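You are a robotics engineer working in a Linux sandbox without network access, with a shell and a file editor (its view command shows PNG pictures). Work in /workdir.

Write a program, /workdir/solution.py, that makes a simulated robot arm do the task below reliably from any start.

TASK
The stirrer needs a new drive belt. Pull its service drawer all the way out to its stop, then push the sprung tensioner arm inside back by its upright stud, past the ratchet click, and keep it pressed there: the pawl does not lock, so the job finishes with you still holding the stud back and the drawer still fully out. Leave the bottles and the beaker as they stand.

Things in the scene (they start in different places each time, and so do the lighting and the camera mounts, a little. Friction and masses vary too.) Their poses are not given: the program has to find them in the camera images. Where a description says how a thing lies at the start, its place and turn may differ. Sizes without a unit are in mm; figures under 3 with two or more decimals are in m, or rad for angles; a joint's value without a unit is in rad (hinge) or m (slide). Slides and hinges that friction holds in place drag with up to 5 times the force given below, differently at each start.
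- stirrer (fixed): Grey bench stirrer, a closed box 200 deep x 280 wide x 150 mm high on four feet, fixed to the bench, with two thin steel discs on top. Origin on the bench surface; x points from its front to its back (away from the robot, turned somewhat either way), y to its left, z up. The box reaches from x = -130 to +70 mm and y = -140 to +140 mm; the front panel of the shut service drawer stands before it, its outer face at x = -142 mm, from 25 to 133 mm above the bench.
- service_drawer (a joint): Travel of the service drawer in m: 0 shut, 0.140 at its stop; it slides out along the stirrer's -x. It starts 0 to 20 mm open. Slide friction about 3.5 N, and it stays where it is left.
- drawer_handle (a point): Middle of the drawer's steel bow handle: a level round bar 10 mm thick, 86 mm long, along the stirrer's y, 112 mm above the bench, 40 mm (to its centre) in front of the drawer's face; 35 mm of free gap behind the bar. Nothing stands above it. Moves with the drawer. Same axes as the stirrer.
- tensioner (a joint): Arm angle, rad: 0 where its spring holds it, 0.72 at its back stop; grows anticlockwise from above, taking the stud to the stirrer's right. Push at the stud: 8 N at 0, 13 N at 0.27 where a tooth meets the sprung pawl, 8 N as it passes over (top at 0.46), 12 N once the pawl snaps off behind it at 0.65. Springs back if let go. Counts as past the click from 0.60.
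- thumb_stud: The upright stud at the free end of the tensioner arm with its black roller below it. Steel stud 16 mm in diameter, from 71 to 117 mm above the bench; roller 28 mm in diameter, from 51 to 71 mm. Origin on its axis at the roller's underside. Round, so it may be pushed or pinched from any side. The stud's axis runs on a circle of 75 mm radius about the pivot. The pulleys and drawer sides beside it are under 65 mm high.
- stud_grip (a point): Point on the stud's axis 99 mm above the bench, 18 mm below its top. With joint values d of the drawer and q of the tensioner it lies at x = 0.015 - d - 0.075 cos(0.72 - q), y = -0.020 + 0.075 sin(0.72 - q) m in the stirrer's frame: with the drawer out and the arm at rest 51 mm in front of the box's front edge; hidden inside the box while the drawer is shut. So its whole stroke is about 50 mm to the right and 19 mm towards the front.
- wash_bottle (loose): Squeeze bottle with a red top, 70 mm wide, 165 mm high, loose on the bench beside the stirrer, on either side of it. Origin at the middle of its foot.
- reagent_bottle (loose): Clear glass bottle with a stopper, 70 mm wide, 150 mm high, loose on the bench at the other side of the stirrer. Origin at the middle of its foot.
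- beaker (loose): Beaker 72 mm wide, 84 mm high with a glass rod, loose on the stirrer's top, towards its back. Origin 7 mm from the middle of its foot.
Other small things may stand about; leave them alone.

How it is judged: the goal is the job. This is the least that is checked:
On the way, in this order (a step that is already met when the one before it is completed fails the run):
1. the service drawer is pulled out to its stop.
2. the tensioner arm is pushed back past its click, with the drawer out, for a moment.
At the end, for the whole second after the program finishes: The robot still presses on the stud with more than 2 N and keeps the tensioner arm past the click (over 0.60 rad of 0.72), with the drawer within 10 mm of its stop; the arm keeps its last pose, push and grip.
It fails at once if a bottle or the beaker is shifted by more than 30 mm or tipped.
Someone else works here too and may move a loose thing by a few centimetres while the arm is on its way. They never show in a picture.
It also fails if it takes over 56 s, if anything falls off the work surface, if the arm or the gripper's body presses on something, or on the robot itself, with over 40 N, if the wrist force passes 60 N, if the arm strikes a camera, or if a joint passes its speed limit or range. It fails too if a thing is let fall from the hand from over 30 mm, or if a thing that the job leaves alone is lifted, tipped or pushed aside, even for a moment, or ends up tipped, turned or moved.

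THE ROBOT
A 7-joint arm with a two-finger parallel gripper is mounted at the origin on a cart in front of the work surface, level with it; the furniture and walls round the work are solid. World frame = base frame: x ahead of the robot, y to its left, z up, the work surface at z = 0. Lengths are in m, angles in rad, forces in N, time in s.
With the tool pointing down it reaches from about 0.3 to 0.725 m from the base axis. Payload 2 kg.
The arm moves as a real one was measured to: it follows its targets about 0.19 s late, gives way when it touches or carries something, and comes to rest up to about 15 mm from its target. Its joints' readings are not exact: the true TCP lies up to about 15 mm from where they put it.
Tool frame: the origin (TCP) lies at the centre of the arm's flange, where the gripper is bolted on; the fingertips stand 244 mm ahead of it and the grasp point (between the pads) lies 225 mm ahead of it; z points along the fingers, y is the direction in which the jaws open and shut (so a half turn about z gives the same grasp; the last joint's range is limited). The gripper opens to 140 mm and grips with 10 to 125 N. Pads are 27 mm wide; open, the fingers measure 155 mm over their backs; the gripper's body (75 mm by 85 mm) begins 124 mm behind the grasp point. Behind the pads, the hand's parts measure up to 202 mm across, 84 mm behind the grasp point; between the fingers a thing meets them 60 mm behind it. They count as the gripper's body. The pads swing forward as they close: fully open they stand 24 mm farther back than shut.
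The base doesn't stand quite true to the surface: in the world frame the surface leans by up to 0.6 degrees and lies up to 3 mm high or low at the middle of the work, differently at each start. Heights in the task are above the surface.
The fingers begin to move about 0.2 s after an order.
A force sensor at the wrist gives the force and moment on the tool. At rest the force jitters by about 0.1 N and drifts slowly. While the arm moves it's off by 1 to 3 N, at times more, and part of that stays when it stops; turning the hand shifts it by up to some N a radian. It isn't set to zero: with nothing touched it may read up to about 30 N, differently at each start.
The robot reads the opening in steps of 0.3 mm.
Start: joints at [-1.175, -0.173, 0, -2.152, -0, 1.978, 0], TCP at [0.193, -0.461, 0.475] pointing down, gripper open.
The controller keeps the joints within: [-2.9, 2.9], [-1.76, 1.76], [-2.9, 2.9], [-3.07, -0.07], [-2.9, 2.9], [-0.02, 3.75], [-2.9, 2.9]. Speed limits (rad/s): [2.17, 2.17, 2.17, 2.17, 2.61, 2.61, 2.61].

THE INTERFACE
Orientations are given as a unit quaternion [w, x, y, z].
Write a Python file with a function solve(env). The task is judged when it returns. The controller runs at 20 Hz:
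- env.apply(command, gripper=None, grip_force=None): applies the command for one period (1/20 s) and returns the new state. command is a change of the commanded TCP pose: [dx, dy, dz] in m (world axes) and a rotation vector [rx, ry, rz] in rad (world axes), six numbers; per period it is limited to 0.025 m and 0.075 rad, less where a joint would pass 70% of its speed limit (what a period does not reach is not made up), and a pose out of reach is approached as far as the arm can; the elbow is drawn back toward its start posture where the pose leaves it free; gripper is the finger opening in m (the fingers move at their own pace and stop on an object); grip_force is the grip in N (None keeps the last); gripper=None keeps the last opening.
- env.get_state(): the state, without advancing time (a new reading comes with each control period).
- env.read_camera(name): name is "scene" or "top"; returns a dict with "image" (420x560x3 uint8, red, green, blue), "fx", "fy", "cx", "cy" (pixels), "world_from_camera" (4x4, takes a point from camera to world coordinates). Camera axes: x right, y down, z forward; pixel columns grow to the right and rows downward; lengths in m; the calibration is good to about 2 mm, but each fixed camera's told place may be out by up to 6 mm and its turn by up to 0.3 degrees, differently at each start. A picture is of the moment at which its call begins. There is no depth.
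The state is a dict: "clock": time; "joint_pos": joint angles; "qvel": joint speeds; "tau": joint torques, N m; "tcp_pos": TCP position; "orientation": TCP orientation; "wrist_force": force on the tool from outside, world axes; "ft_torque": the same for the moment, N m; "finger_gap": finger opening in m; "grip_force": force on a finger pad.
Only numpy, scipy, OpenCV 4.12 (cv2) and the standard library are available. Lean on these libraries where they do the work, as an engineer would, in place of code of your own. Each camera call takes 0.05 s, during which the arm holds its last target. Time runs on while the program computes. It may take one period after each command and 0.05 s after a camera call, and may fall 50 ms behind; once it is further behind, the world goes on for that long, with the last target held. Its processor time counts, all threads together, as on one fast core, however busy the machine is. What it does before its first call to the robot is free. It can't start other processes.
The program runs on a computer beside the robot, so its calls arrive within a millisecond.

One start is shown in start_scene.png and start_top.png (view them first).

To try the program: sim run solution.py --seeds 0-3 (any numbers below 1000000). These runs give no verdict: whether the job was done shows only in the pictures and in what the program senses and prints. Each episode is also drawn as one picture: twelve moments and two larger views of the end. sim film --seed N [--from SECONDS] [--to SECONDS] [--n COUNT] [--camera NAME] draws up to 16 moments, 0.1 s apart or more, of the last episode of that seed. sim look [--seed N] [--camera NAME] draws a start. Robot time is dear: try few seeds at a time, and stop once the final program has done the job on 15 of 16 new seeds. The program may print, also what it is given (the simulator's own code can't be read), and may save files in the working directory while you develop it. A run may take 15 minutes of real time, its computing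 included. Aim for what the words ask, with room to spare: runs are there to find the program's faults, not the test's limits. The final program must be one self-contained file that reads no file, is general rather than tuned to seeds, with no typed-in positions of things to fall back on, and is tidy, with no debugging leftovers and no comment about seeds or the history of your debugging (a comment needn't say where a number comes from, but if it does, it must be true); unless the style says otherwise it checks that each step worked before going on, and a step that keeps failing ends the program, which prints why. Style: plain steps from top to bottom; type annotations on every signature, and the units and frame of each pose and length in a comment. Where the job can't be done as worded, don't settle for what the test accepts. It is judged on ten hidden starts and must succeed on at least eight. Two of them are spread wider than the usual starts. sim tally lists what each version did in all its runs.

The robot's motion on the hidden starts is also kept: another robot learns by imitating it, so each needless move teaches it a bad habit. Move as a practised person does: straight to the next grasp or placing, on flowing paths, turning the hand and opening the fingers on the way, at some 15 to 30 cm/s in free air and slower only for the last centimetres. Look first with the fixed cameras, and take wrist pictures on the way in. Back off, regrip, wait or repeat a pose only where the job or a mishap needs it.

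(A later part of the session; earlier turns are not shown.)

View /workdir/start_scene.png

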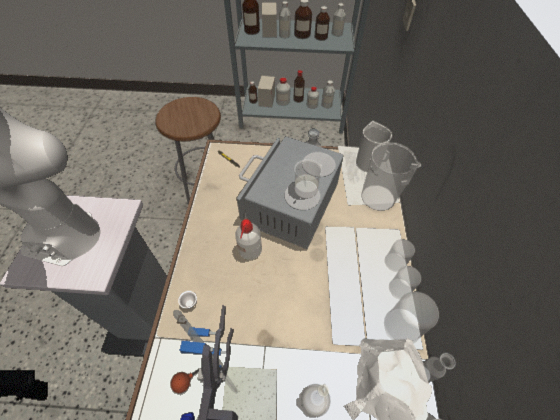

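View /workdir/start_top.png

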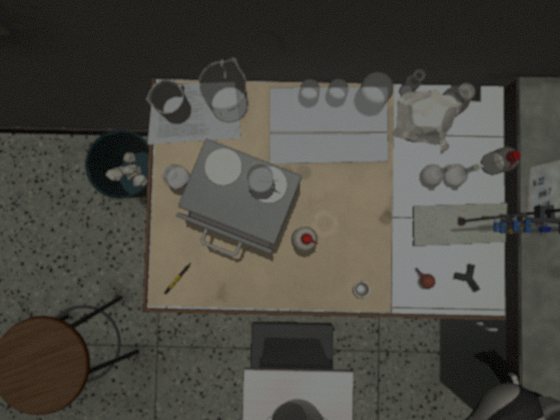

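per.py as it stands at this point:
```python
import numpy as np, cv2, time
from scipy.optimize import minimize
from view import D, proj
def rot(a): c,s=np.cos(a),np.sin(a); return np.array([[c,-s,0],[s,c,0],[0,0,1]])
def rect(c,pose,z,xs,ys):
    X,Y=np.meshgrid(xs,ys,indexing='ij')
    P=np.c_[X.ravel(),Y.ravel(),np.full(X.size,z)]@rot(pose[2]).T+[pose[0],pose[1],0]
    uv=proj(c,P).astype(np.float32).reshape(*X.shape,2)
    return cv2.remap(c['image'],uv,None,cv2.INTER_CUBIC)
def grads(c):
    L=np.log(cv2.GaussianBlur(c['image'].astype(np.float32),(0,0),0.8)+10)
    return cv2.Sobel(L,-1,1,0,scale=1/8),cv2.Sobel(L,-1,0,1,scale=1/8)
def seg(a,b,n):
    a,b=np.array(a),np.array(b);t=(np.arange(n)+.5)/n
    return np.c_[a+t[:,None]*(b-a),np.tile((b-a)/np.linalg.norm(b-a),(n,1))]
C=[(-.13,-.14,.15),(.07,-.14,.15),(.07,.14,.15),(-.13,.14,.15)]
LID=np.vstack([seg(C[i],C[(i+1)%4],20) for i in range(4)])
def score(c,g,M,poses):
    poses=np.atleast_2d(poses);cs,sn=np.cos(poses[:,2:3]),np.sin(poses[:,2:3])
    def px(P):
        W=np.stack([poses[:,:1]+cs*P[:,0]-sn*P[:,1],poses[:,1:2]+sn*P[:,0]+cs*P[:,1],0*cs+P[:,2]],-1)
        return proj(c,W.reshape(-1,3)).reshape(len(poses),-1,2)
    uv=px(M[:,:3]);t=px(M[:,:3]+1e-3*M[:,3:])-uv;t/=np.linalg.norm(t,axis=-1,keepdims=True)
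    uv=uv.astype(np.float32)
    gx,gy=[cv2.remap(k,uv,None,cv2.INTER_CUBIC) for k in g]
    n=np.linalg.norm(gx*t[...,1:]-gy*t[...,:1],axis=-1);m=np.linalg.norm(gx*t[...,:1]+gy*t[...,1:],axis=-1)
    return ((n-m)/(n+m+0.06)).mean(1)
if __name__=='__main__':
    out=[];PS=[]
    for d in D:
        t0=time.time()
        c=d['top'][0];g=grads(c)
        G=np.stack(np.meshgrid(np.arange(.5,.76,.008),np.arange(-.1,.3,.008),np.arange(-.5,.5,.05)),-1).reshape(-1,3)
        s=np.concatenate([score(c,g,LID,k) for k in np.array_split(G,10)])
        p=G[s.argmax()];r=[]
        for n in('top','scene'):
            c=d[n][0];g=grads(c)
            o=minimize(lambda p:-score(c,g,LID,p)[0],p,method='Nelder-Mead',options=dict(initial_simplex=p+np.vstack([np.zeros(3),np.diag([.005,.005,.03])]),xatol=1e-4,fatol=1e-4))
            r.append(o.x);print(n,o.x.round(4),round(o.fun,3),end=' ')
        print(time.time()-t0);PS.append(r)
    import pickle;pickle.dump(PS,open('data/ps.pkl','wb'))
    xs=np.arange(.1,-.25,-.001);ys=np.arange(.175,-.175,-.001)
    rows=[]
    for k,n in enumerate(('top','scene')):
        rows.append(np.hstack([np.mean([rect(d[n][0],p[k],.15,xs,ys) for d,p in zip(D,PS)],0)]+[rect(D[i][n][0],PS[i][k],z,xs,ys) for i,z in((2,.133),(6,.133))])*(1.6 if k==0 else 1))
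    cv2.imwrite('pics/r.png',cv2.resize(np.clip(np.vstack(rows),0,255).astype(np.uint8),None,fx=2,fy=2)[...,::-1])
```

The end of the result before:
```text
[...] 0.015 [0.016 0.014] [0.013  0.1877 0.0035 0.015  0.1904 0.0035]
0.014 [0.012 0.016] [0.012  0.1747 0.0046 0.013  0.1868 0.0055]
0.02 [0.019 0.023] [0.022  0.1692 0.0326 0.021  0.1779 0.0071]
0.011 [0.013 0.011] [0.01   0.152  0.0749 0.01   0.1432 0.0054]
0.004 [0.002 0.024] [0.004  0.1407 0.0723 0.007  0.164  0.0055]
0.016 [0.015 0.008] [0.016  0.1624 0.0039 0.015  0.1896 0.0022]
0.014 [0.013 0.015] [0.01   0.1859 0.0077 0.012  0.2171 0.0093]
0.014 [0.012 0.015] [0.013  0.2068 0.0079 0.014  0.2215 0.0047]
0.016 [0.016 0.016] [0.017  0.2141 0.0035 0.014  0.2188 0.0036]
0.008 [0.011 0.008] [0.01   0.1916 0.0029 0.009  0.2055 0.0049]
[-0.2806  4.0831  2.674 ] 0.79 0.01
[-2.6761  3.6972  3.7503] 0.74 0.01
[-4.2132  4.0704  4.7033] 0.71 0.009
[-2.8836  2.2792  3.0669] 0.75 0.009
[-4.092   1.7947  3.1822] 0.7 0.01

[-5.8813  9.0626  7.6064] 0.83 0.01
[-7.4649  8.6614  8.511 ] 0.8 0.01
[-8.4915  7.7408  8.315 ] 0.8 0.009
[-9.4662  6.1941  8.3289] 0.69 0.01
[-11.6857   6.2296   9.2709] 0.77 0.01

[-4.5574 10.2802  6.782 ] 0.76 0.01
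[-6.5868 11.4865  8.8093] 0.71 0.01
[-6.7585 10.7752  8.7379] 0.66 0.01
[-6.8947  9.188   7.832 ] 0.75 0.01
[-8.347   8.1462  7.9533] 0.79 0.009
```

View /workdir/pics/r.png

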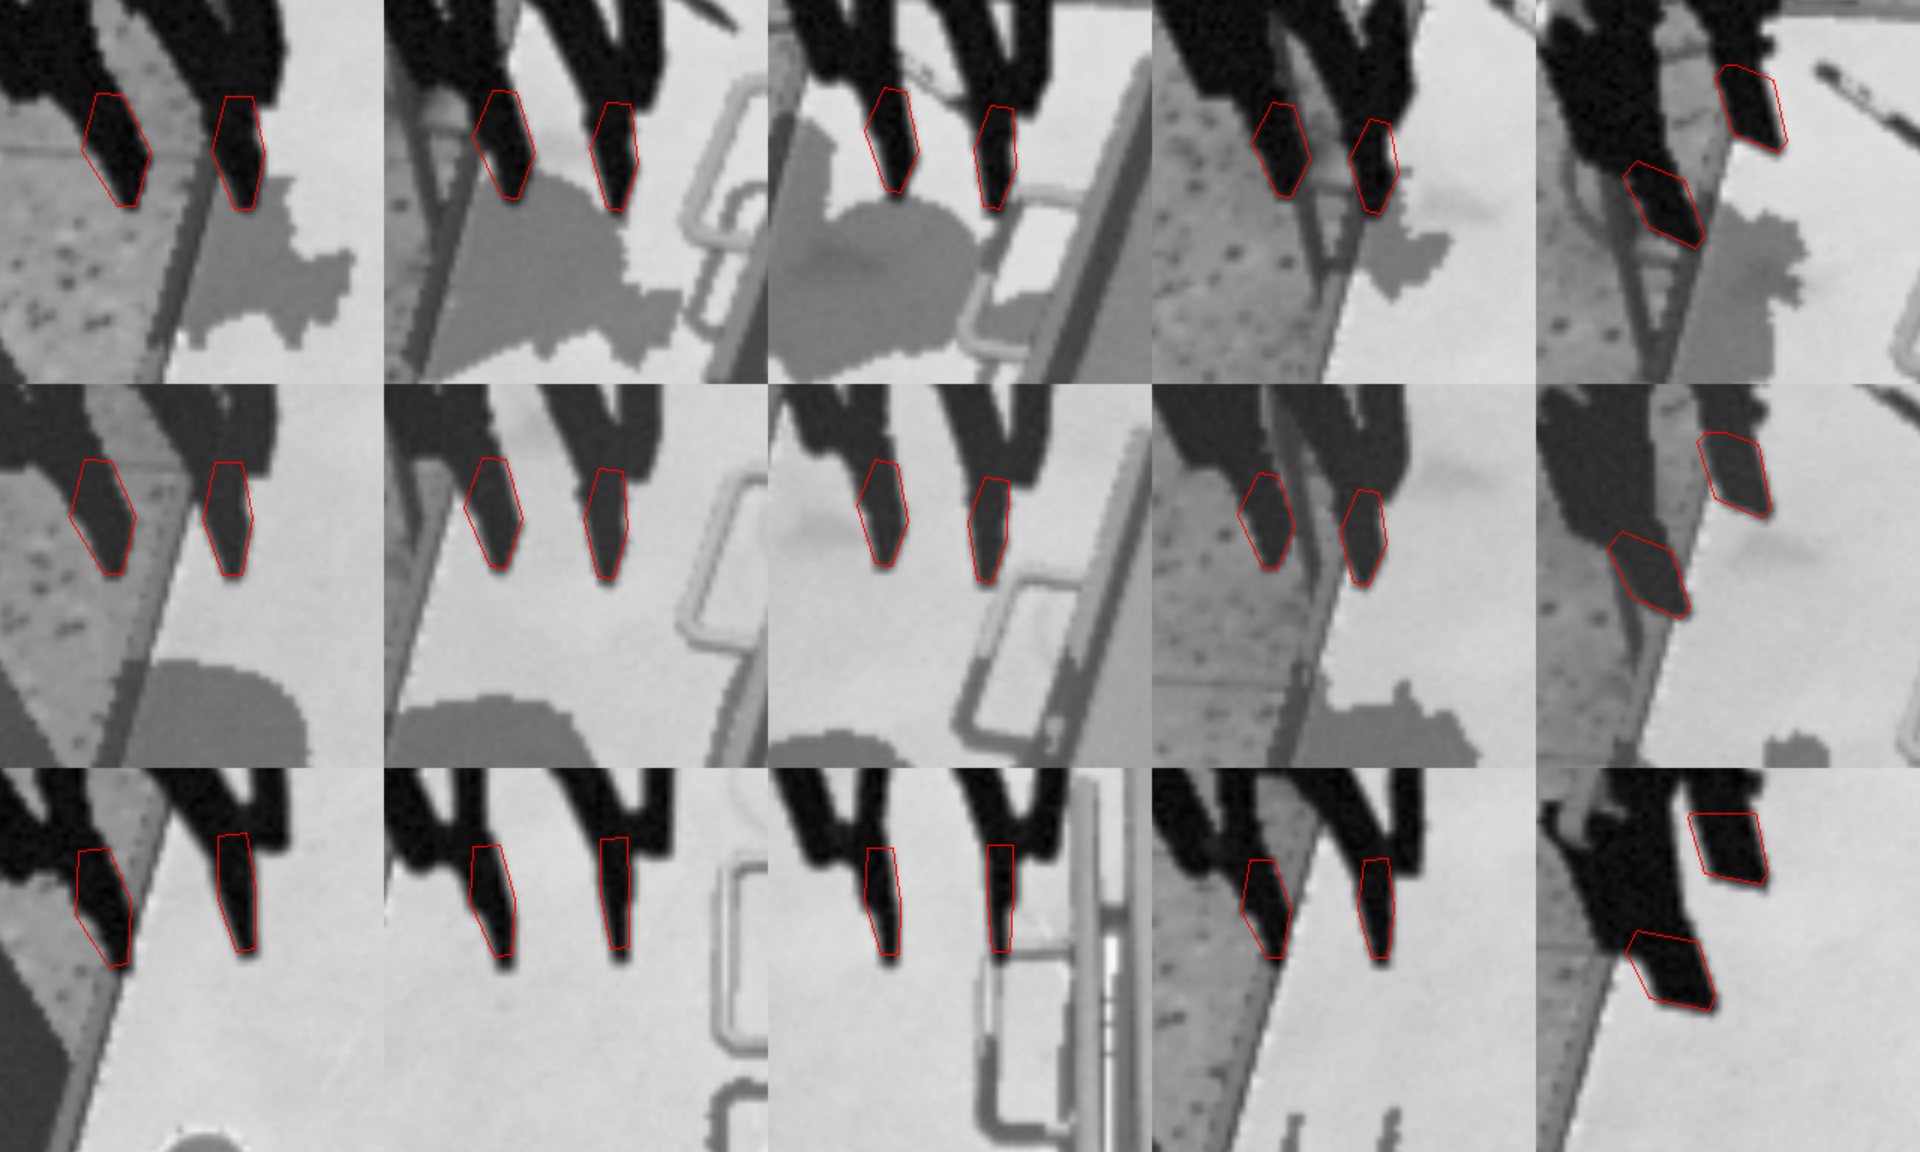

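```bash
cd /workdir; cat > solution.py <<'E'
"""Pull the stirrer's service drawer out, then push the tensioner's stud back and hold it.

Units are m, rad, N and s. The stirrer and the fingers are both measured in the scene camera, so
that the errors of its mount cancel: "world" is the base frame as that camera sees it.
A stirrer pose is (x, y, yaw) in the world. A hand pose is (x, y, z, yaw): the grasp point in the
world and the heading of the tool's x axis, fingers pointing down.
"""
from collections import deque
from itertools import product
from typing import Any, Callable

import cv2
import numpy as np
from scipy.optimize import minimize
from scipy.spatial.transform import Rotation

cv2.setNumThreads(1)

Path = Callable[[float], np.ndarray]  # time in s -> hand pose

# Stirrer: m and rad, in its own frame.
LID_Z = 0.150
BAR_X, BAR_Z = -0.182, 0.112  # middle of the handle with the drawer shut
BAR_WIDTH, STUD_WIDTH = 0.010, 0.016
DRAWER_STOP = 0.140
TENSIONER_STOP, TENSIONER_RADIUS = 0.72, 0.075

# Hand: m, along the tool's z axis from the TCP.
GRASP_REACH, TIP_REACH = 0.225, 0.244

# Plan: heights are of the grasp point above the bench in m, openings in m.
HANDLE_HOVER_Z, STUD_HOVER_Z = 0.200, 0.185
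HANDLE_GRIP_Z, STUD_GRIP_Z = 0.111, 0.107
HANDLE_OPENING = 0.036  # puts the rear finger midway between the bar and the drawer's face
STUD_OPENING = 0.056
STUD_HEADING = -0.2  # rad, stirrer frame: the jaws close along the stud's stroke
GRIP_FORCE = 60.0  # N
BUMP_FORCE = 10.0  # N upward that ends a descent
MAX_FORCE = 35.0  # N that ends a pull or a push
HOLD_FORCE = 19.0  # N on the stud: above all that the spring and the pawl can put up
PERIOD = 0.05  # s
TRIES = 3


class StepFailed(Exception):
    """A step did not work; the message says why."""


# ---------------------------------------------------------------- geometry

def turn(yaw: float) -> np.ndarray:
    """Rotation matrix for a turn of yaw rad about z."""
    c, s = np.cos(yaw), np.sin(yaw)
    return np.array([[c, -s, 0.0], [s, c, 0.0], [0.0, 0.0, 1.0]])


def to_world(stirrer: np.ndarray, points: np.ndarray) -> np.ndarray:
    """Points (..., 3) in m, from the stirrer's frame to the world."""
    return points @ turn(stirrer[2]).T + [stirrer[0], stirrer[1], 0.0]


def handle_pose(stirrer: np.ndarray, opening: float) -> np.ndarray:
    """Hand pose that grips the bar, jaws along the slide, with the drawer open by opening m."""
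    point = to_world(stirrer, np.array([BAR_X - opening, 0.0, HANDLE_GRIP_Z]))
    return np.r_[point, stirrer[2] - np.pi / 2]


def stud_pose(stirrer: np.ndarray, angle: float) -> np.ndarray:
    """Hand pose that grips the stud with the drawer out and the tensioner at angle rad."""
    to_go = TENSIONER_STOP - angle
    point = np.array([0.015 - DRAWER_STOP - TENSIONER_RADIUS * np.cos(to_go),
                      -0.020 + TENSIONER_RADIUS * np.sin(to_go), STUD_GRIP_Z])
    return np.r_[to_world(stirrer, point), stirrer[2] + STUD_HEADING]


def ease(t: float, start: float, duration: float) -> float:
    """Share, 0 to 1, that is done at time t of a smooth move."""
    return 0.5 - 0.5 * np.cos(np.pi * np.clip((t - start) / duration, 0.0, 1.0))


# ---------------------------------------------------------------- vision

def project(camera: dict, points: np.ndarray) -> np.ndarray:
    """World points (..., 3) in m to pixels (..., 2)."""
    mount = camera["world_from_camera"]
    local = (points - mount[:3, 3]) @ mount[:3, :3]
    return local[..., :2] / local[..., 2:] * [camera["fx"], camera["fy"]] + [camera["cx"], camera["cy"]]


def sample(image: np.ndarray, pixels: np.ndarray) -> np.ndarray:
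    """The image's values at a grid (rows, columns, 2) of pixels."""
    return cv2.remap(image, pixels.astype(np.float32), None, cv2.INTER_LINEAR,
                     borderMode=cv2.BORDER_REPLICATE)


def edge_field(image: np.ndarray) -> np.ndarray:
    """Edge direction at each pixel as (cos, sin) of twice its angle, weighted 0 to 1 by contrast."""
    level = np.log(cv2.GaussianBlur(image.astype(np.float32), (0, 0), 0.7) + 10)
    gx, gy = cv2.Sobel(level, -1, 1, 0, scale=1 / 8), cv2.Sobel(level, -1, 0, 1, scale=1 / 8)
    xx, yy, xy = (cv2.transform(g, np.ones((1, 3))) for g in (gx * gx, gy * gy, gx * gy))
    contrast = np.sqrt(xx + yy) + 1e-6
    return np.dstack([yy - xx, -2 * xy]) / (contrast * (contrast + 0.08))[..., None]


def directions(segments: np.ndarray) -> np.ndarray:
    """Directions of segments (n, 2 ends, xy), written as in edge_field."""
    along = segments[:, 1] - segments[:, 0]
    angle = 2 * np.arctan2(along[:, 1], along[:, 0])
    return np.c_[np.cos(angle), np.sin(angle)]


def lid_outline() -> np.ndarray:
    """Edges of the lid and its two discs as short segments (n, 2 ends, 3): m, stirrer frame."""
    corners = np.array([[-0.13, -0.14, LID_Z], [0.07, -0.14, LID_Z], [0.07, 0.14, LID_Z], [-0.13, 0.14, LID_Z]])
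    lines = [np.linspace(corners[i - 1], corners[i], 31) for i in range(4)]
    angle = np.linspace(0, 2 * np.pi, 41)
    rim = 0.05 * np.c_[np.cos(angle), np.sin(angle), 0 * angle]
    lines += [rim + [0.0135, y, LID_Z + 0.003] for y in (-0.065, 0.065)]
    return np.vstack([np.stack([line[:-1], line[1:]], axis=1) for line in lines])


LID = lid_outline()


def search_stirrer(cameras: list[dict]) -> np.ndarray:
    """Rough stirrer pose: the best match of the lid's outline anywhere on the bench."""
    cell, half = 0.004, 52  # m per cell of the plan view; cells from a template's middle to its rim
    xs, ys = np.arange(0.28, 1.16, cell), np.arange(-0.55, 0.55, cell)  # m, world
    x, y = np.meshgrid(xs, ys)
    plane = np.dstack([x, y, np.full_like(x, LID_Z)])
    edges = sum(edge_field(sample(c["image"], project(c, plane))) for c in cameras)
    yaws, scores = np.radians(np.arange(-45, 46, 3)), []
    for yaw in yaws:
        outline = (LID @ turn(yaw).T)[..., :2]
        cells = np.round(outline.mean(axis=1) / cell).astype(int) + half
        template = np.zeros((2 * half + 1, 2 * half + 1, 2), np.float32)
        np.add.at(template, (cells[:, 1], cells[:, 0]), directions(outline))
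        scores.append(cv2.matchTemplate(edges, cv2.GaussianBlur(template, (0, 0), 0.8), cv2.TM_CCORR))
    k, row, column = np.unravel_index(np.argmax(scores), np.shape(scores))
    return np.array([xs[column + half], ys[row + half], yaws[k]])


def fit_stirrer(camera: dict, guess: np.ndarray) -> tuple[np.ndarray, float]:
    """Stirrer pose near the guess as one camera sees it, and how well it fits (0 to 1)."""
    edges = edge_field(camera["image"])

    def misfit(pose: np.ndarray) -> float:
        outline = project(camera, to_world(pose, LID))
        seen = sample(edges, outline.mean(axis=1)[None])[0]
        return -float((seen * directions(outline)).sum(axis=1).mean())

    simplex = guess + np.vstack([np.zeros(3), np.diag([0.004, 0.004, 0.02])])
    best = minimize(misfit, guess, method="Nelder-Mead",
                    options={"initial_simplex": simplex, "xatol": 2e-4, "fatol": 1e-3})
    return best.x, -best.fun


def measure_drawer(views: list[tuple[dict, np.ndarray]], at_most: float) -> float:
    """Drawer opening in m, from (camera, stirrer pose in that camera) pairs.

    The steel bar is bluer than the bench on both sides of it, which its shadow is not.
    """
    openings = np.arange(-0.004, at_most, 0.001)
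    x, y = np.meshgrid(BAR_X - openings, np.linspace(-0.04, 0.04, 20))
    ridge = np.zeros(len(openings))
    for camera, stirrer in views:
        level = np.log(camera["image"].astype(np.float32) + 10)
        blueness = level[..., 2] - level[..., 0]
        for dx, weight in ((-0.011, -0.5), (-0.002, 0.5), (0.002, 0.5), (0.011, -0.5)):
            points = to_world(stirrer, np.dstack([x + dx, y, np.full_like(x, BAR_Z)]))
            ridge += weight * sample(blueness, project(camera, points)).mean(axis=0) / len(views)
    if ridge.max() < 0.04:
        raise StepFailed("the drawer's handle is not to be seen")
    return float(openings[ridge.argmax()])


def measure_hand(camera: dict, state: dict) -> np.ndarray | None:
    """Where the black fingertips are seen less where the joints put them (m, world axes).

    Only the part across the line of sight is measured. None if they do not stand out.
    """
    zoom, size, margin = 4, 160, 44  # cells per pixel; template size and search range in cells
    axes = Rotation.from_quat(state["orientation"], scalar_first=True).as_matrix()
    tip = state["tcp_pos"] + TIP_REACH * axes[:, 2]
    centre = project(camera, tip)
    inner = state["finger_gap"] / 2

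    def silhouette(length: float, grow: float) -> np.ndarray:
        """The last length m of both fingers, grown by grow m all round."""
        mask = np.zeros((size, size), np.uint8)
        for side in (-1, 1):
            corners = np.array([[x, side * y, z]
                                for z, thickness in ((grow, 0.007), (-length, 0.007 + 0.08 * length))
                                for x, y in product((-0.0135 - grow, 0.0135 + grow),
                                                    (inner - grow, inner + thickness + grow))])
            cells = (project(camera, tip + corners @ axes.T) - centre) * zoom + (size - 1) / 2
            cv2.fillConvexPoly(mask, cv2.convexHull(np.round(cells).astype(np.int32)), 1)
        return mask

    fingers = silhouette(0.04, -0.0012)
    surround = silhouette(0.03, 0.006) > silhouette(0.07, 0.0)
    template = (surround / surround.sum() - fingers / fingers.sum()).astype(np.float32)
    steps = (np.arange(size + 2 * margin) - (size + 2 * margin - 1) / 2) / zoom
    patch = sample(camera["image"].astype(np.float32), np.dstack(np.meshgrid(steps, steps)) + centre).max(axis=2)
    lightness = np.clip((patch - np.percentile(patch, 5) - 15) / 80, 0, 1).astype(np.float32)
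    _, score, _, best = cv2.minMaxLoc(cv2.matchTemplate(lightness, template, cv2.TM_CCORR))
    shift = np.array(best) - margin
    if score < 0.5 or np.abs(shift).max() >= margin:
        return None
    mount = camera["world_from_camera"]
    sight = tip - mount[:3, 3]
    offset = mount[:3, :2] @ (shift / zoom / [camera["fx"], camera["fy"]]) * (sight @ mount[:3, 2])
    return offset - sight * (sight @ offset) / (sight @ sight)


# ---------------------------------------------------------------- arm

class Arm:
    """Leads the grasp point along hand poses, trimming out the arm's sag, friction and give."""

    def __init__(self, env: Any) -> None:
        self.env = env
        self.state = env.get_state()
        self.sent_pos, self.sent_rot = self.state["tcp_pos"].copy(), self.rotation()  # commanded TCP
        self.offset = np.zeros(3)  # m, world axes: grasp point as seen less as the joints put it
        self.seen_offset = np.zeros(3)  # its latest measurement, which is blended in
        self.trim = np.zeros(6)  # m and rad about the grasp point, world axes, added to the command
        heading = self.rotation().apply([1.0, 0.0, 0.0])
        self.goal = np.r_[self.position(), np.arctan2(heading[1], heading[0])]  # hand pose
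        self.recent = deque([self.goal] * 5, maxlen=5)  # the arm is 4 periods behind its goal
        self.zero_force()

    def rotation(self) -> Rotation:
        """The tool's orientation in the world."""
        return Rotation.from_quat(self.state["orientation"], scalar_first=True)

    def position(self) -> np.ndarray:
        """The grasp point: m, world."""
        return self.state["tcp_pos"] + self.rotation().apply([0.0, 0.0, GRASP_REACH]) + self.offset

    def zero_force(self) -> None:
        self.force_zero = self.state["wrist_force"].copy()

    def force(self) -> np.ndarray:
        """Force on the hand since the last zeroing: N, world axes."""
        return self.state["wrist_force"] - self.force_zero

    def step(self, goal: np.ndarray, opening: float | None = None, gain: float = 0.12) -> None:
        """One period toward a hand pose; gain is the share of the error that goes into the trim."""
        self.goal = goal
        self.offset += 0.3 * (self.seen_offset - self.offset)
        aim = goal - np.r_[self.offset, 0.0]
        self.recent.append(aim)
        rot = Rotation.from_rotvec(self.trim[3:]) * Rotation.from_euler("xz", [np.pi, aim[3]])
        move = aim[:3] + self.trim[:3] - rot.apply([0.0, 0.0, GRASP_REACH]) - self.sent_pos
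        twist = (rot * self.sent_rot.inv()).as_rotvec()
        move *= 0.024 / max(np.linalg.norm(move), 0.024)
        twist *= 0.072 / max(np.linalg.norm(twist), 0.072)
        self.state = self.env.apply(np.r_[move, twist], gripper=opening, grip_force=GRIP_FORCE)
        self.sent_pos, self.sent_rot = self.sent_pos + move, Rotation.from_rotvec(twist) * self.sent_rot
        due = self.recent[0]
        askew = Rotation.from_euler("xz", [np.pi, due[3]]) * self.rotation().inv()
        self.trim += gain * np.r_[due[:3] + self.offset - self.position(), askew.as_rotvec()]
        limit = np.array([0.08, 0.08, 0.04, 0.25, 0.25, 0.1])
        self.trim = np.clip(self.trim, -limit, limit)

    def look_at_hand(self) -> bool:
        """Measure the hand's offset in a scene picture; False if that gave nothing."""
        state = self.env.get_state()
        offset = measure_hand(self.env.read_camera("scene"), state)
        if offset is not None:
            self.seen_offset = offset
        return offset is not None

    def grip(self, name: str, width: float) -> None:
        """Close the fingers where they are, and check that they hold something width m thick."""
        for _ in range(30):
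            gap = self.state["finger_gap"]
            self.step(self.goal, opening=0.0, gain=0.0)
            if self.state["grip_force"] > GRIP_FORCE / 3 and gap - self.state["finger_gap"] < 0.001:
                break
        if abs(self.state["finger_gap"] - width) > 0.005:
            raise StepFailed(f"the fingers closed to {self.state['finger_gap'] * 1e3:.0f} mm, not on the {name}")

    def let_go(self, opening: float) -> None:
        """Take the load off the arm while the fingers open to opening m."""
        start, here, trim = self.goal, np.r_[self.position(), self.goal[3]], self.trim
        for i in range(1, 9):
            share = ease(i, 0, 8)
            self.trim = (1 - share) * trim
            self.step(start + share * (here - start), opening=opening if i > 2 else None, gain=0.0)


# ---------------------------------------------------------------- steps

def find_stirrer(env: Any) -> tuple[np.ndarray, float]:
    """The stirrer's pose and the drawer's opening in m."""
    for _ in range(TRIES):
        cameras = [env.read_camera("scene"), env.read_camera("top")]
        guess = search_stirrer(cameras)
        (in_scene, scene_fit), (in_top, top_fit) = (fit_stirrer(c, guess) for c in cameras)
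        if min(scene_fit, top_fit) > 0.3 and np.all(np.abs(in_scene - in_top) < [0.03, 0.03, 0.05]):
            return in_scene, measure_drawer(list(zip(cameras, (in_scene, in_top))), at_most=0.05)
    raise StepFailed("the two cameras do not agree on a stirrer")


def reach(arm: Arm, target: np.ndarray, hover_z: float, opening: float, look: bool) -> None:
    """Go to a hand pose in one arc that crosses over at hover_z m and ends straight down.

    With look set, the hand is measured on the way in, before it starts down.
    """
    start = arm.goal
    rising = start[2] < hover_z - 0.02
    cross_start = 0.4 if rising else 0.0
    cross_time = max(np.linalg.norm((target - start)[:2]) / 0.2, abs(target[3] - start[3]) / 0.9, 0.8)
    level_time = 0.7 if rising else cross_time
    down_start, down_time = cross_start + cross_time - 0.3, 1.1
    seen, t = not look, 0.0
    while t < down_start + down_time + 0.15:
        t += PERIOD
        if not seen and t > down_start - 0.35:
            seen = arm.look_at_hand()
            if not seen and t > down_start:
                raise StepFailed("the fingers are not to be seen")
        if t < down_start + 0.3:
            arm.zero_force()
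        pose = start + (target - start) * ease(t, cross_start, cross_time)
        pose[2] = (start[2] + (hover_z - start[2]) * ease(t, 0.0, level_time)
                   + (target[2] - hover_z) * ease(t, down_start, down_time))
        arm.step(pose, opening=opening if t > cross_start else None)
        if arm.force()[2] > BUMP_FORCE:
            raise StepFailed("the fingers met something on the way down")
    arm.zero_force()


def drive_to_stop(arm: Arm, path: Path, duration: float, direction: np.ndarray,
                  firm: Callable[[list[float]], float]) -> None:
    """Lead the gripped part along a path, and on along direction (world) until it stands still.

    firm gives the force in N that proves a stop, from the forces met along the path.
    """
    loads, travel = [], []
    for t in np.arange(PERIOD, duration + 3.0, PERIOD):
        arm.step(path(t) + np.r_[direction, 0.0] * 0.015 * max(t - duration, 0.0))
        loads.append(-arm.force() @ direction)
        travel.append(arm.position() @ direction)
        if arm.state["finger_gap"] < 0.004:
            raise StepFailed("it slipped out of the fingers")
        if np.linalg.norm(arm.force()) > MAX_FORCE:
            return
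        if t > duration and travel[-1] - travel[-4] < 0.001 and loads[-1] > firm(loads[:round(duration / PERIOD)]):
            return
    raise StepFailed("no stop was felt")


def pull_drawer(arm: Arm, stirrer: np.ndarray, opening: float) -> None:
    """Grip the handle of the drawer, which stands open by opening m, and pull it to its stop."""
    reach(arm, handle_pose(stirrer, opening), HANDLE_HOVER_Z, HANDLE_OPENING, look=True)
    arm.grip("handle", BAR_WIDTH)
    start, end, duration = arm.goal, handle_pose(stirrer, DRAWER_STOP), 1.4
    outward = -turn(stirrer[2])[:, 0]
    drive_to_stop(arm, lambda t: start + (end - start) * ease(t, 0.0, duration), duration, outward,
                  lambda loads: np.median(loads[len(loads) // 2:]) + 6.0)
    short = (end[:3] - arm.position()) @ outward
    if short > 0.008:
        raise StepFailed(f"the drawer stuck {short * 1e3:.0f} mm short of its stop")
    arm.let_go(HANDLE_OPENING)


def push_stud(arm: Arm, stirrer: np.ndarray) -> None:
    """Pinch the stud, lead it round its arc to the back stop and keep pressing."""
    rest = stud_pose(stirrer, 0.0)
    reach(arm, rest, STUD_HOVER_Z, STUD_OPENING, look=False)
    arm.grip("stud", STUD_WIDTH)
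    rightward, duration = -turn(stirrer[2])[:, 1], 1.3
    drive_to_stop(arm, lambda t: stud_pose(stirrer, TENSIONER_STOP * ease(t, 0.0, duration)), duration,
                  rightward, lambda loads: HOLD_FORCE)


def solve(env: Any) -> None:
    try:
        stirrer, opening = find_stirrer(env)
        arm = Arm(env)
        pull_drawer(arm, stirrer, opening)
        push_stud(arm, stirrer)
    except StepFailed as failure:
        print(f"Stopped: {failure}.")
E
cat > wrap.txt <<'E'

import pickle as _pk
_solve=solve
class _Env:
    def __init__(s,e): s.e=e;s.log=[];s.pics=[];s.arm=None
    def get_state(s): return s.e.get_state()
    def read_camera(s,n):
        st=s.e.get_state();c=s.e.read_camera(n);s.pics.append((n,st,c));return c
    def apply(s,c,gripper=None,grip_force=None):
        st=s.e.apply(c,gripper=gripper,grip_force=grip_force);a=_A[0]
        s.log.append((st,a.goal.copy(),a.offset.copy(),a.trim.copy(),a.force_zero.copy(),gripper));return st
_A=[];_S=[]
_i=Arm.__init__
def _ni(s,e): _A.append(s);_i(s,e)
Arm.__init__=_ni
_f=find_stirrer
def find_stirrer(e):
    r=_f(e);_S.append(r);return r
def solve(env):
    e=_Env(env);_solve(e);a=_A[0];S,d=_S[0];R=turn(S[2]);t=env.get_state()['clock']
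    def rep(): return ((a.position()-[S[0],S[1],0])@R*1e3).round(1),(a.force()@R).round(1),round(a.state['finger_gap'],4)
    print('stirrer',S.round(3),round(d,3),'off',(a.seen_offset*1e3).round(1),'t',round(t,2),*rep())
    for i in range(20): a.state=e.apply(np.zeros(6))
    print('after 1 s',*rep());e.read_camera('scene');e.read_camera('top')
    _pk.dump(dict(log=e.log,pics=e.pics,S=S,d=d),open(f'/workdir/data/run_{int(S[0]*1e3)}_{int(S[1]*1e3)}.pkl','wb'))
E
cat > lg.py <<'E'
import pickle,sys,numpy as np
from solution import *
np.set_printoptions(precision=1,suppress=True,linewidth=220,floatmode='fixed',sign=' ')
d=pickle.load(open(sys.argv[1],'rb'));S=d['S'];R=turn(S[2]);o=np.r_[S[:2],0]
f=lambda v,w=6,p=1:' '.join(f'{x:{w}.{p}f}' for x in v)
for s,g,off,tr,f0,gr in d['log'][::int(sys.argv[2])]:
    if s['clock']<float(sys.argv[3]):continue
    Q=Rotation.from_quat(s['orientation'],scalar_first=True);p=s['tcp_pos']+Q.apply([0,0,.225])+off
    print(f"{s['clock']:5.2f} g",f((g[:3]-o)@R*1e3,4,0),'p',f((p-o)@R*1e3),'tilt',f((Q.apply([0,0,1])@R)[:2]*1e3,3,0),'trim',f(tr[:3]@R*1e3,3,0),f(tr[3:]@R*1e3,3,0),'F',f((s['wrist_force']-f0)@R,5),'gap',round(s['finger_gap']*1e3,1),round(s['grip_force']))
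E
cat solution.py wrap.txt > dev.py; sim run dev.py --seeds 0-1; python3 lg.py data/run_68[34]_46.pkl 2 2
```

```text
seed 0: ran (14.47 s, 0.12 s of it while the program computed)
  peaks (forces smoothed over 0.04 s; joint_speed as a share of its limit): {'wrist_N': 29.47, 'joint_speed': 0.53}
  printed:
    stirrer [ 0.684  0.046 -0.137] 0.013 off [-6.5  7.   7. ] t 12.07 [-205.4  -22.8  106.5] [ 1.3 27.5 -4.1] 0.0136
    after 1 s [-205.3  -22.9  106.5] [ 1.2 28.3 -4.2] 0.0136
seed 1: ran (14.51 s, 0.11 s of it while the program computed)
  peaks (forces smoothed over 0.04 s; joint_speed as a share of its limit): {'wrist_N': 32.52, 'joint_speed': 0.56}
  printed:
    stirrer [ 0.682  0.106 -0.162] 0.018 off [-1.4  3.4  3. ] t 12.11 [-204.5  -16.8  107. ] [ 2.6 30.4 -6.6] 0.0133
    after 1 s [-204.4  -16.9  107. ] [ 1.5 32.2 -5.7] 0.0133
seed 0 drawn, picture: /workdir/pics/film_17_0.png
seed 1 drawn, picture: /workdir/pics/film_17_1.png
2 run
 2.08 g -270 -193  217 p -295.5 -248.1  222.4 tilt   3 -11 trim  -5  -4  -1 -11 -28 -23 F  -0.7  -0.8   0.3 gap 36.0 0
 2.17 g -260 -166  215 p -285.6 -221.1  220.1 tilt   7 -15 trim  -4  -5  -1  -8 -27 -23 F  -0.3  -0.3  -0.2 gap 36.0 0
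 2.27 g -250 -140  212 p -277.2 -195.1  217.2 tilt  12 -21 trim  -3  -4  -1  -4 -25 -22 F   1.8   1.7  -0.1 gap 36.0 0
 2.38 g -240 -116  210 p -269.0 -170.1  214.5 tilt  15 -26 trim  -1  -4  -1   1 -22 -22 F  -1.4  -2.1  -0.8 gap 36.0 0
 2.48 g -231  -93  208 p -259.8 -145.9  212.5 tilt  18 -28 trim   1  -3  -1   8 -18 -21 F  -0.9   0.1   0.9 gap 36.0 0
 2.58 g -223  -73  206 p -249.5 -121.9  211.1 tilt  19 -25 trim   3  -1  -1  14 -13 -20 F   1.0   0.3   0.6 gap 36.0 0
 2.73 g -216  -54  205 p -236.0  -84.2  211.1 tilt  18  -6 trim   6  -0  -1  20  -9 -20 F   1.0   2.6  -1.7 gap 36.0 0
 2.83 g -210  -38  203 p -230.2  -64.0  211.7 tilt  15   8 trim   6  -2  -1  20  -5 -16 F  -1.5  -0.9   2.3 gap 36.0 0
 2.92 g -205  -25  202 p -222.7  -51.5  210.1 tilt  12  12 trim   7  -2  -1  18  -1 -14 F   1.1   0.4  -0.3 gap 36.0 0
 3.02 g -201  -14  201 p -215.1  -40.8  207.2 tilt   6  14 trim   7  -2  -2  15   1 -12 F  -0.3  -1.2   1.3 gap 36.0 0
 3.12 g -198   -7  199 p -208.4  -30.1  204.2 tilt  -0  15 trim   8  -1  -2  11   2 -10 F  -0.1  -1.0  -1.2 gap 36.0 0
 3.23 g -196   -2  194 p -202.6  -19.4  201.2 tilt  -5  15 trim   9   1  -2   7   2  -9 F   0.4  -0.9   1.4 gap 36.0 0
 3.33 g -195   -0  186 p -197.9   -9.7  197.5 tilt  -7  13 trim   9   2  -2   4   1  -9 F   0.8  -0.7  -1.0 gap 36.0 0
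 3.42 g -195   -0  175 p -194.7   -2.5  191.7 tilt  -7  11 trim   9   2  -2   1  -1  -9 F  -0.9   0.2  -0.1 gap 36.0 0
 3.52 g -195   -0  163 p -192.7    1.4  184.4 tilt  -7   9 trim   9   2  -1  -2  -3 -10 F  -0.2   0.5  -1.6 gap 36.0 0
 3.62 g -195   -0  150 p -190.3    3.0  175.9 tilt  -7   9 trim   8   2  -1  -4  -4 -10 F  -0.9  -0.6  -1.9 gap 36.0 0
 3.73 g -195   -0  138 p -188.8    2.8  165.0 tilt  -6   8 trim   7   1  -1  -6  -6 -10 F  -1.4  -0.5  -0.7 gap 36.0 0
 3.83 g -195   -0  127 p -188.8    2.0  152.1 tilt  -6   7 trim   5   1  -2  -8  -7 -10 F   0.9  -0.4  -0.7 gap 36.0 0
 3.92 g -195   -0  119 p -190.1    1.2  138.9 tilt  -6   6 trim   4   0  -2  -9  -9  -9 F  -1.1   0.1  -1.8 gap 36.0 0
 4.03 g -195   -0  113 p -192.0    0.7  127.1 tilt  -7   4 trim   3  -0  -2 -10 -10  -9 F  -1.2   0.7  -1.3 gap 36.0 0
 4.12 g -195   -0  111 p -193.8    0.5  117.8 tilt  -8   3 trim   2  -0  -2 -11 -12  -8 F  -0.3  -1.4  -1.9 gap 36.0 0
 4.22 g -195   -0  111 p -195.2    0.6  112.1 tilt  -9   2 trim   2  -0  -2 -12 -14  -8 F  -0.2  -0.8  -1.4 gap 36.0 0
 4.33 g -195   -0  111 p -195.8    0.6  109.9 tilt  -9   1 trim   2  -1  -1 -12 -16  -8 F  -0.8  -0.3  -1.8 gap 36.0 0
 4.42 g -195   -0  111 p -195.5    1.0  109.8 tilt  -7   1 trim   2  -1  -1 -12 -17  -8 F  -0.1   0.1   0.4 gap 36.0 0
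 4.53 g -195   -0  111 p -194.9    1.2  110.0 tilt  -5   1 trim   2  -1  -1 -12 -17  -8 F   0.3   0.4   0.7 gap 36.0 0
 4.62 g -195   -0  111 p -193.8    1.3  110.1 tilt  -2   1 trim   2  -1  -1 -12 -17  -8 F  13.3  -1.5  -8.0 gap 13.9 5
 4.72 g -195   -0  111 p -191.2    1.4  110.7 tilt   6   1 trim   2  -1  -1 -12 -17  -8 F   0.3  -0.7   3.3 gap 7.6 61
 4.83 g -197   -0  111 p -191.2    1.3  110.7 tilt   6   1 trim   2  -1  -1 -12 -17  -8 F  -0.6  -0.1   3.9 gap 7.6 61
 4.92 g -201   -0  111 p -191.2    1.3  110.7 tilt   6   0 trim   1  -1  -1 -13 -15  -8 F  -0.2  -0.5   3.3 gap 7.6 61
 5.03 g -209   -0  111 p -191.4    1.3  110.7 tilt   7   0 trim  -0  -1  -1 -13 -13  -8 F   3.0   0.1   1.7 gap 7.6 61
 5.12 g -219   -0  111 p -191.5    1.3  110.7 tilt  11  -0 trim  -2  -2  -1 -13 -12  -8 F   5.3   0.0   0.4 gap 7.6 61
 5.22 g -231   -0  111 p -191.7    1.4  110.7 tilt  22   0 trim  -5  -2  -1 -13  -9  -9 F  10.9   0.0  -1.5 gap 7.6 61
 5.33 g -244   -0  111 p -192.8    1.6  110.7 tilt  38   1 trim  -9  -2  -1 -13  -2 -10 F  14.2   0.5  -2.9 gap 7.6 61
 5.42 g -259   -0  111 p -200.8    1.7  110.7 tilt  41   1 trim -16  -3  -1 -13   7 -11 F  14.4   0.1  -2.7 gap 7.6 60
 5.53 g -273   -0  111 p -215.3    1.8  110.7 tilt  36  -0 trim -23  -3  -1 -13  17 -11 F  14.3  -1.3  -1.1 gap 7.6 60
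 5.62 g -286   -0  111 p -233.4    1.9  110.7 tilt  31  -2 trim -30  -4  -1 -13  25 -10 F  13.2  -0.7  -2.4 gap 7.6 61
 5.72 g -298   -0  111 p -253.2    2.0  110.7 tilt  28  -4 trim -36  -4  -0 -13  32 -10 F  14.8  -1.9  -1.3 gap 7.6 61
 5.83 g -308   -0  111 p -272.5    2.1  110.7 tilt  26  -5 trim -40  -5  -0 -12  39  -9 F  13.7  -1.1  -2.5 gap 7.6 61
 5.92 g -316    0  111 p -291.0    2.2  110.7 tilt  22  -5 trim -43  -5  -0 -11  45  -8 F  13.6   1.0  -1.8 gap 7.6 60
 6.03 g -320    0  111 p -307.0    2.3  110.7 tilt  16  -4 trim -44  -6  -0  -9  50  -8 F  11.8   2.7  -3.3 gap 7.6 60
 6.12 g -322    0  111 p -319.1    2.3  110.7 tilt  12  -3 trim -44  -6  -0  -8  53  -7 F  11.3   3.6  -4.9 gap 7.6 60
 6.22 g -323   -0  111 p -321.5    2.3  110.7 tilt  21   1 trim -43  -7  -0  -8  57  -7 F  21.3   5.3 -11.7 gap 7.6 61
 6.33 g -325    0  111 p -321.5    2.4  110.7 tilt  21   4 trim -43  -7  -0  -8  62  -7 F  23.1   6.5 -16.5 gap 7.6 60
 6.42 g -324    0  111 p -321.6    2.4  110.7 tilt  20   7 trim -37  -6  -0  -7  55  -6 F  23.1   6.3 -16.7 gap 7.6 60
 6.53 g -323    1  111 p -321.4    2.4  110.7 tilt  20   9 trim -22  -4  -0  -4  32  -4 F  19.8   5.2 -12.9 gap 7.6 61
 6.62 g -322    2  111 p -320.9    2.6  110.8 tilt  19  11 trim  -6  -1  -0  -1   9  -1 F  10.6   2.2  -5.5 gap 7.6 61
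 6.72 g -322    2  111 p -324.1    1.8  109.3 tilt   8  10 trim   0   0   0   0   0   0 F  -0.0  -0.0   0.6 gap 30.0 0
 6.83 g -322    2  114 p -323.9    1.8  109.1 tilt   7   9 trim   0  -0   0  -1   1   1 F   0.3   0.2   0.0 gap 36.0 0
 6.92 g -322    2  125 p -322.3    2.1  110.0 tilt   9  10 trim   1   0   1  -3   3   2 F  -0.6   0.3   0.0 gap 36.0 0
 7.03 g -322    2  140 p -321.1    2.6  113.2 tilt   6   9 trim   1   0   1  -6   5   2 F   0.0  -0.6  -0.7 gap 36.0 0
 7.12 g -322    2  156 p -320.3    3.4  120.4 tilt  -4   7 trim   1  -0   1  -8   6   2 F  -0.4   0.5   0.4 gap 36.0 0
 7.22 g -320    3  171 p -319.0    4.4  133.0 tilt -12   6 trim   0  -0   2  -9   4   1 F   0.8  -0.3  -0.6 gap 36.0 0
 7.33 g -316    3  181 p -317.0    5.0  149.5 tilt -13   4 trim  -1  -1   4 -11   1  -1 F   1.0   1.0   1.1 gap 36.0 0
 7.42 g -309    5  185 p -314.0    5.5  166.6 tilt  -7   1 trim  -2  -2   5 -11  -2  -4 F  -2.0   0.4   0.7 gap 55.3 0
 7.53 g -299    7  185 p -309.8    6.5  180.2 tilt   5  -0 trim  -3  -2   6 -12  -3  -6 F   0.6   0.1  -0.0 gap 55.9 0
 7.62 g -287    9  185 p -304.3    7.2  187.8 tilt  16   0 trim  -5  -3   6 -12  -1  -7 F  -1.1  -0.3  -0.5 gap 55.9 0
 7.72 g -274   11  185 p -298.7    7.1  191.3 tilt  22   1 trim  -5  -3   5 -12   4  -7 F  -0.1   0.7  -0.7 gap 55.9 0
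 7.83 g -260   14  185 p -291.6    7.3  192.7 tilt  22   2 trim  -5  -3   4 -12   9  -7 F   0.4   0.5  -0.6 gap 55.9 0
 7.92 g -246   17  185 p -281.8    8.6  192.9 tilt  18   3 trim  -4  -3   2 -13  14  -6 F  -1.0   0.6   0.6 gap 55.9 0
 8.03 g -232   20  185 p -269.1   11.0  192.3 tilt  13   5 trim  -2  -2   0 -13  18  -4 F   0.7   0.8  -1.3 gap 55.9 0
 8.12 g -218   22  185 p -254.2   14.1  190.9 tilt   7   6 trim   0  -1  -2 -15  21  -1 F  -1.1  -1.6   1.3 gap 55.9 0
 8.22 g -206   25  185 p -238.1   17.7  188.8 tilt   3   6 trim   2  -1  -3 -16  23   2 F   0.6  -0.2   0.9 gap 55.9 0
 8.32 g -196   27  185 p -222.1   21.4  186.3 tilt  -0   6 trim   3  -0  -4 -18  23   6 F  -0.1  -2.7   1.1 gap 55.9 0
 8.43 g -189   28  184 p -207.2   24.9  183.7 tilt  -2   5 trim   4  -0  -4 -19  23  11 F   0.3   1.0   1.0 gap 55.9 0
 8.53 g -184   29  180 p -194.7   27.9  181.3 tilt  -2   3 trim   4  -0  -3 -20  22  15 F   0.4   2.0  -1.5 gap 55.9 0
 8.62 g -181   29  173 p -185.6   29.9  178.5 tilt  -4   2 trim   4  -1  -2 -21  22  19 F  -0.1  -1.4   0.4 gap 55.9 0
 8.72 g -181   29  165 p -180.9   30.9  174.5 tilt  -8  -1 trim   3  -1  -1 -21  21  24 F   0.6   0.5   2.2 gap 55.9 0
 8.82 g -181   29  154 p -181.0   30.5  168.9 tilt -18  -5 trim   2  -2   0 -20  18  28 F  -0.9   0.7  -0.0 gap 55.9 0
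 8.93 g -181   29  143 p -182.4   29.7  162.7 tilt -27 -10 trim   2  -2   1 -19  13  30 F  -2.0  -0.4   2.0 gap 55.9 0
 9.03 g -181   29  132 p -181.3   29.9  155.8 tilt -27 -10 trim   2  -2   1 -17   7  29 F  -1.3  -0.5   2.5 gap 55.9 0
 9.12 g -181   29  122 p -179.9   30.3  146.4 tilt -22  -9 trim   2  -2   1 -14   1  27 F  -0.8  -0.0   2.4 gap 55.9 0
 9.22 g -181   29  115 p -179.5   30.4  135.5 tilt -17  -7 trim   2  -2   0 -12  -4  24 F  -1.7  -0.3   0.2 gap 55.9 0
 9.32 g -181   29  109 p -179.9   30.2  124.6 tilt -12  -6 trim   1  -2  -1 -11  -8  22 F  -0.6   0.3   0.9 gap 55.9 0
 9.43 g -181   29  107 p -180.9   29.9  115.4 tilt -10  -5 trim   1  -3  -1  -9 -11  19 F  -1.4   0.2   1.7 gap 55.9 0
 9.53 g -181   29  107 p -181.8   29.6  109.3 tilt  -8  -5 trim   1  -3  -1  -8 -13  16 F  -1.1   0.1   0.1 gap 55.9 0
 9.62 g -181   29  107 p -182.3   29.3  106.7 tilt  -7  -4 trim   1  -3  -1  -7 -15  14 F  -0.8   0.0   1.2 gap 55.9 0
 9.72 g -181   29  107 p -181.9   29.3  106.2 tilt  -5  -4 trim   1  -3  -1  -6 -16  12 F  -0.7  -0.4  -0.4 gap 55.9 0
 9.82 g -181   29  107 p -181.2   29.4  106.4 tilt  -3  -3 trim   1  -3  -1  -6 -16  12 F  -0.1  -0.3  -0.0 gap 55.9 0
 9.93 g -181   29  107 p -181.0   29.5  106.5 tilt  -2  -3 trim   1  -3  -1  -6 -16  12 F  -0.1  -0.2   0.1 gap 33.8 0
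10.03 g -181   29  107 p -181.0   27.9  106.7 tilt  -1  -5 trim   1  -3  -1  -6 -16  12 F  -7.3   1.7   4.8 gap 13.6 58
10.12 g -182   29  107 p -181.2   27.9  106.7 tilt  -0  -5 trim   1  -3  -1  -6 -16  12 F  -2.0   0.8   2.0 gap 13.6 60
10.22 g -183   28  107 p -181.2   27.9  106.7 tilt  -0  -5 trim   1  -2  -1  -5 -16  10 F  -2.1   0.4   1.8 gap 13.6 60
10.32 g -184   26  107 p -181.3   27.9  106.7 tilt  -0  -5 trim   1  -2  -1  -4 -16   7 F  -1.8   0.2   1.9 gap 13.6 60
10.43 g -187   22  107 p -181.3   27.9  106.7 tilt  -0  -5 trim   1  -2  -1  -3 -16   4 F  -0.8   0.5   2.0 gap 13.6 60
10.53 g -190   18  107 p -181.4   27.8  106.7 tilt   1  -4 trim   1  -2  -1  -2 -16   2 F  -0.5   2.2   1.8 gap 13.6 60
10.62 g -193   12  107 p -181.5   27.6  106.7 tilt   6  -3 trim  -0  -2  -1  -1 -16  -1 F   1.1   4.6   1.2 gap 13.6 60
10.72 g -195    6  107 p -181.6   27.4  106.7 tilt  12  -0 trim  -2  -4  -1  -0 -14  -4 F   2.9   7.2   0.4 gap 13.6 60
10.82 g -197    0  107 p -182.0   26.9  106.7 tilt  18   3 trim  -4  -6  -1  -0 -11  -6 F   3.9   9.4  -0.2 gap 13.6 60
10.93 g -199   -6  107 p -183.2   25.3  106.7 tilt  21   7 trim  -6 -10  -0  -1  -6  -8 F   5.1  12.9  -1.8 gap 13.6 60
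11.03 g -199  -11  107 p -184.9   23.1  106.8 tilt  23  11 trim  -9 -15  -0  -3  -1 -10 F   5.7  15.7  -2.2 gap 13.6 60
11.12 g -200  -15  107 p -186.9   20.2  106.8 tilt  25  14 trim -12 -21  -0  -6   5 -13 F   3.8  19.1  -1.5 gap 13.6 61
11.22 g -200  -18  107 p -189.5   16.3  106.8 tilt  24  16 trim -15 -27  -0  -9  11 -19 F   4.1  21.3  -3.5 gap 13.6 61
11.32 g -200  -20  107 p -192.6   11.7  106.7 tilt  21  17 trim -17 -34  -0 -13  16 -25 F   1.5  21.7  -3.2 gap 13.6 61
11.43 g -200  -21  107 p -195.6    6.8  106.7 tilt  19  18 trim -19 -40  -0 -17  21 -32 F   2.9  23.5  -6.1 gap 13.6 61
11.53 g -200  -22  107 p -197.1    4.1  106.7 tilt  18  20 trim -20 -46  -0 -21  26 -39 F   2.7  26.1  -6.0 gap 13.6 61
11.62 g -200  -24  107 p -198.6    0.6  106.6 tilt  16  20 trim -20 -51  -0 -26  30 -44 F  -0.3  24.7  -0.3 gap 13.6 61
11.72 g -200  -25  107 p -201.3   -6.0  106.6 tilt  12  19 trim -20 -56   0 -31  34 -48 F  -0.2  23.0  -0.1 gap 13.6 61
11.82 g -200  -27  107 p -204.0  -15.2  106.5 tilt   4  17 trim -20 -60   0 -35  36 -51 F  -2.4  23.6  -0.9 gap 13.6 61
11.93 g -200  -28  107 p -205.2  -22.2  106.4 tilt  -1  16 trim -19 -61   0 -39  36 -52 F  -0.0  23.2   0.1 gap 13.6 61
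12.03 g -200  -30  107 p -205.4  -22.8  106.5 tilt  -2  18 trim -18 -62   0 -43  36 -52 F   1.3  27.0  -4.2 gap 13.6 61
12.12 g -200  -30  107 p -205.4  -22.8  106.5 tilt  -2  18 trim -16 -63   1 -48  36 -52 F   1.4  27.3  -3.9 gap 13.6 61
12.22 g -200  -30  107 p -205.3  -22.8  106.5 tilt  -2  18 trim -16 -63   1 -48  36 -52 F   0.9  28.0  -3.9 gap 13.6 61
12.32 g -200  -30  107 p -205.3  -22.9  106.5 tilt  -2  18 trim -16 -63   1 -48  36 -52 F   1.0  28.1  -3.9 gap 13.6 61
12.43 g -200  -30  107 p -205.3  -22.9  106.5 tilt  -2  18 trim -16 -63   1 -48  36 -52 F   1.1  28.4  -4.2 gap 13.6 61
12.53 g -200  -30  107 p -205.3  -22.9  106.5 tilt  -2  18 trim -16 -63   1 -48  36 -52 F   1.0  28.2  -4.0 gap 13.6 61
12.62 g -200  -30  107 p -205.3  -22.9  106.5 tilt  -2  18 trim -16 -63   1 -48  36 -52 F   1.1  28.2  -3.9 gap 13.6 61
12.72 g -200  -30  107 p -205.3  -22.9  106.5 tilt  -2  17 trim -16 -63   1 -48  36 -52 F   0.9  28.4  -3.8 gap 13.6 61
12.82 g -200  -30  107 p -205.3  -22.9  106.5 tilt  -2  17 trim -16 -63   1 -48  36 -52 F   1.1  28.3  -4.0 gap 13.6 61
12.93 g -200  -30  107 p -205.3  -22.9  106.5 tilt  -2  17 trim -16 -63   1 -48  36 -52 F   1.0  28.3  -4.0 gap 13.6 61
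13.03 g -200  -30  107 p -205.3  -22.9  106.5 tilt  -2  17 trim -16 -63   1 -48  36 -52 F   1.1  28.1  -4.1 gap 13.6 61
```

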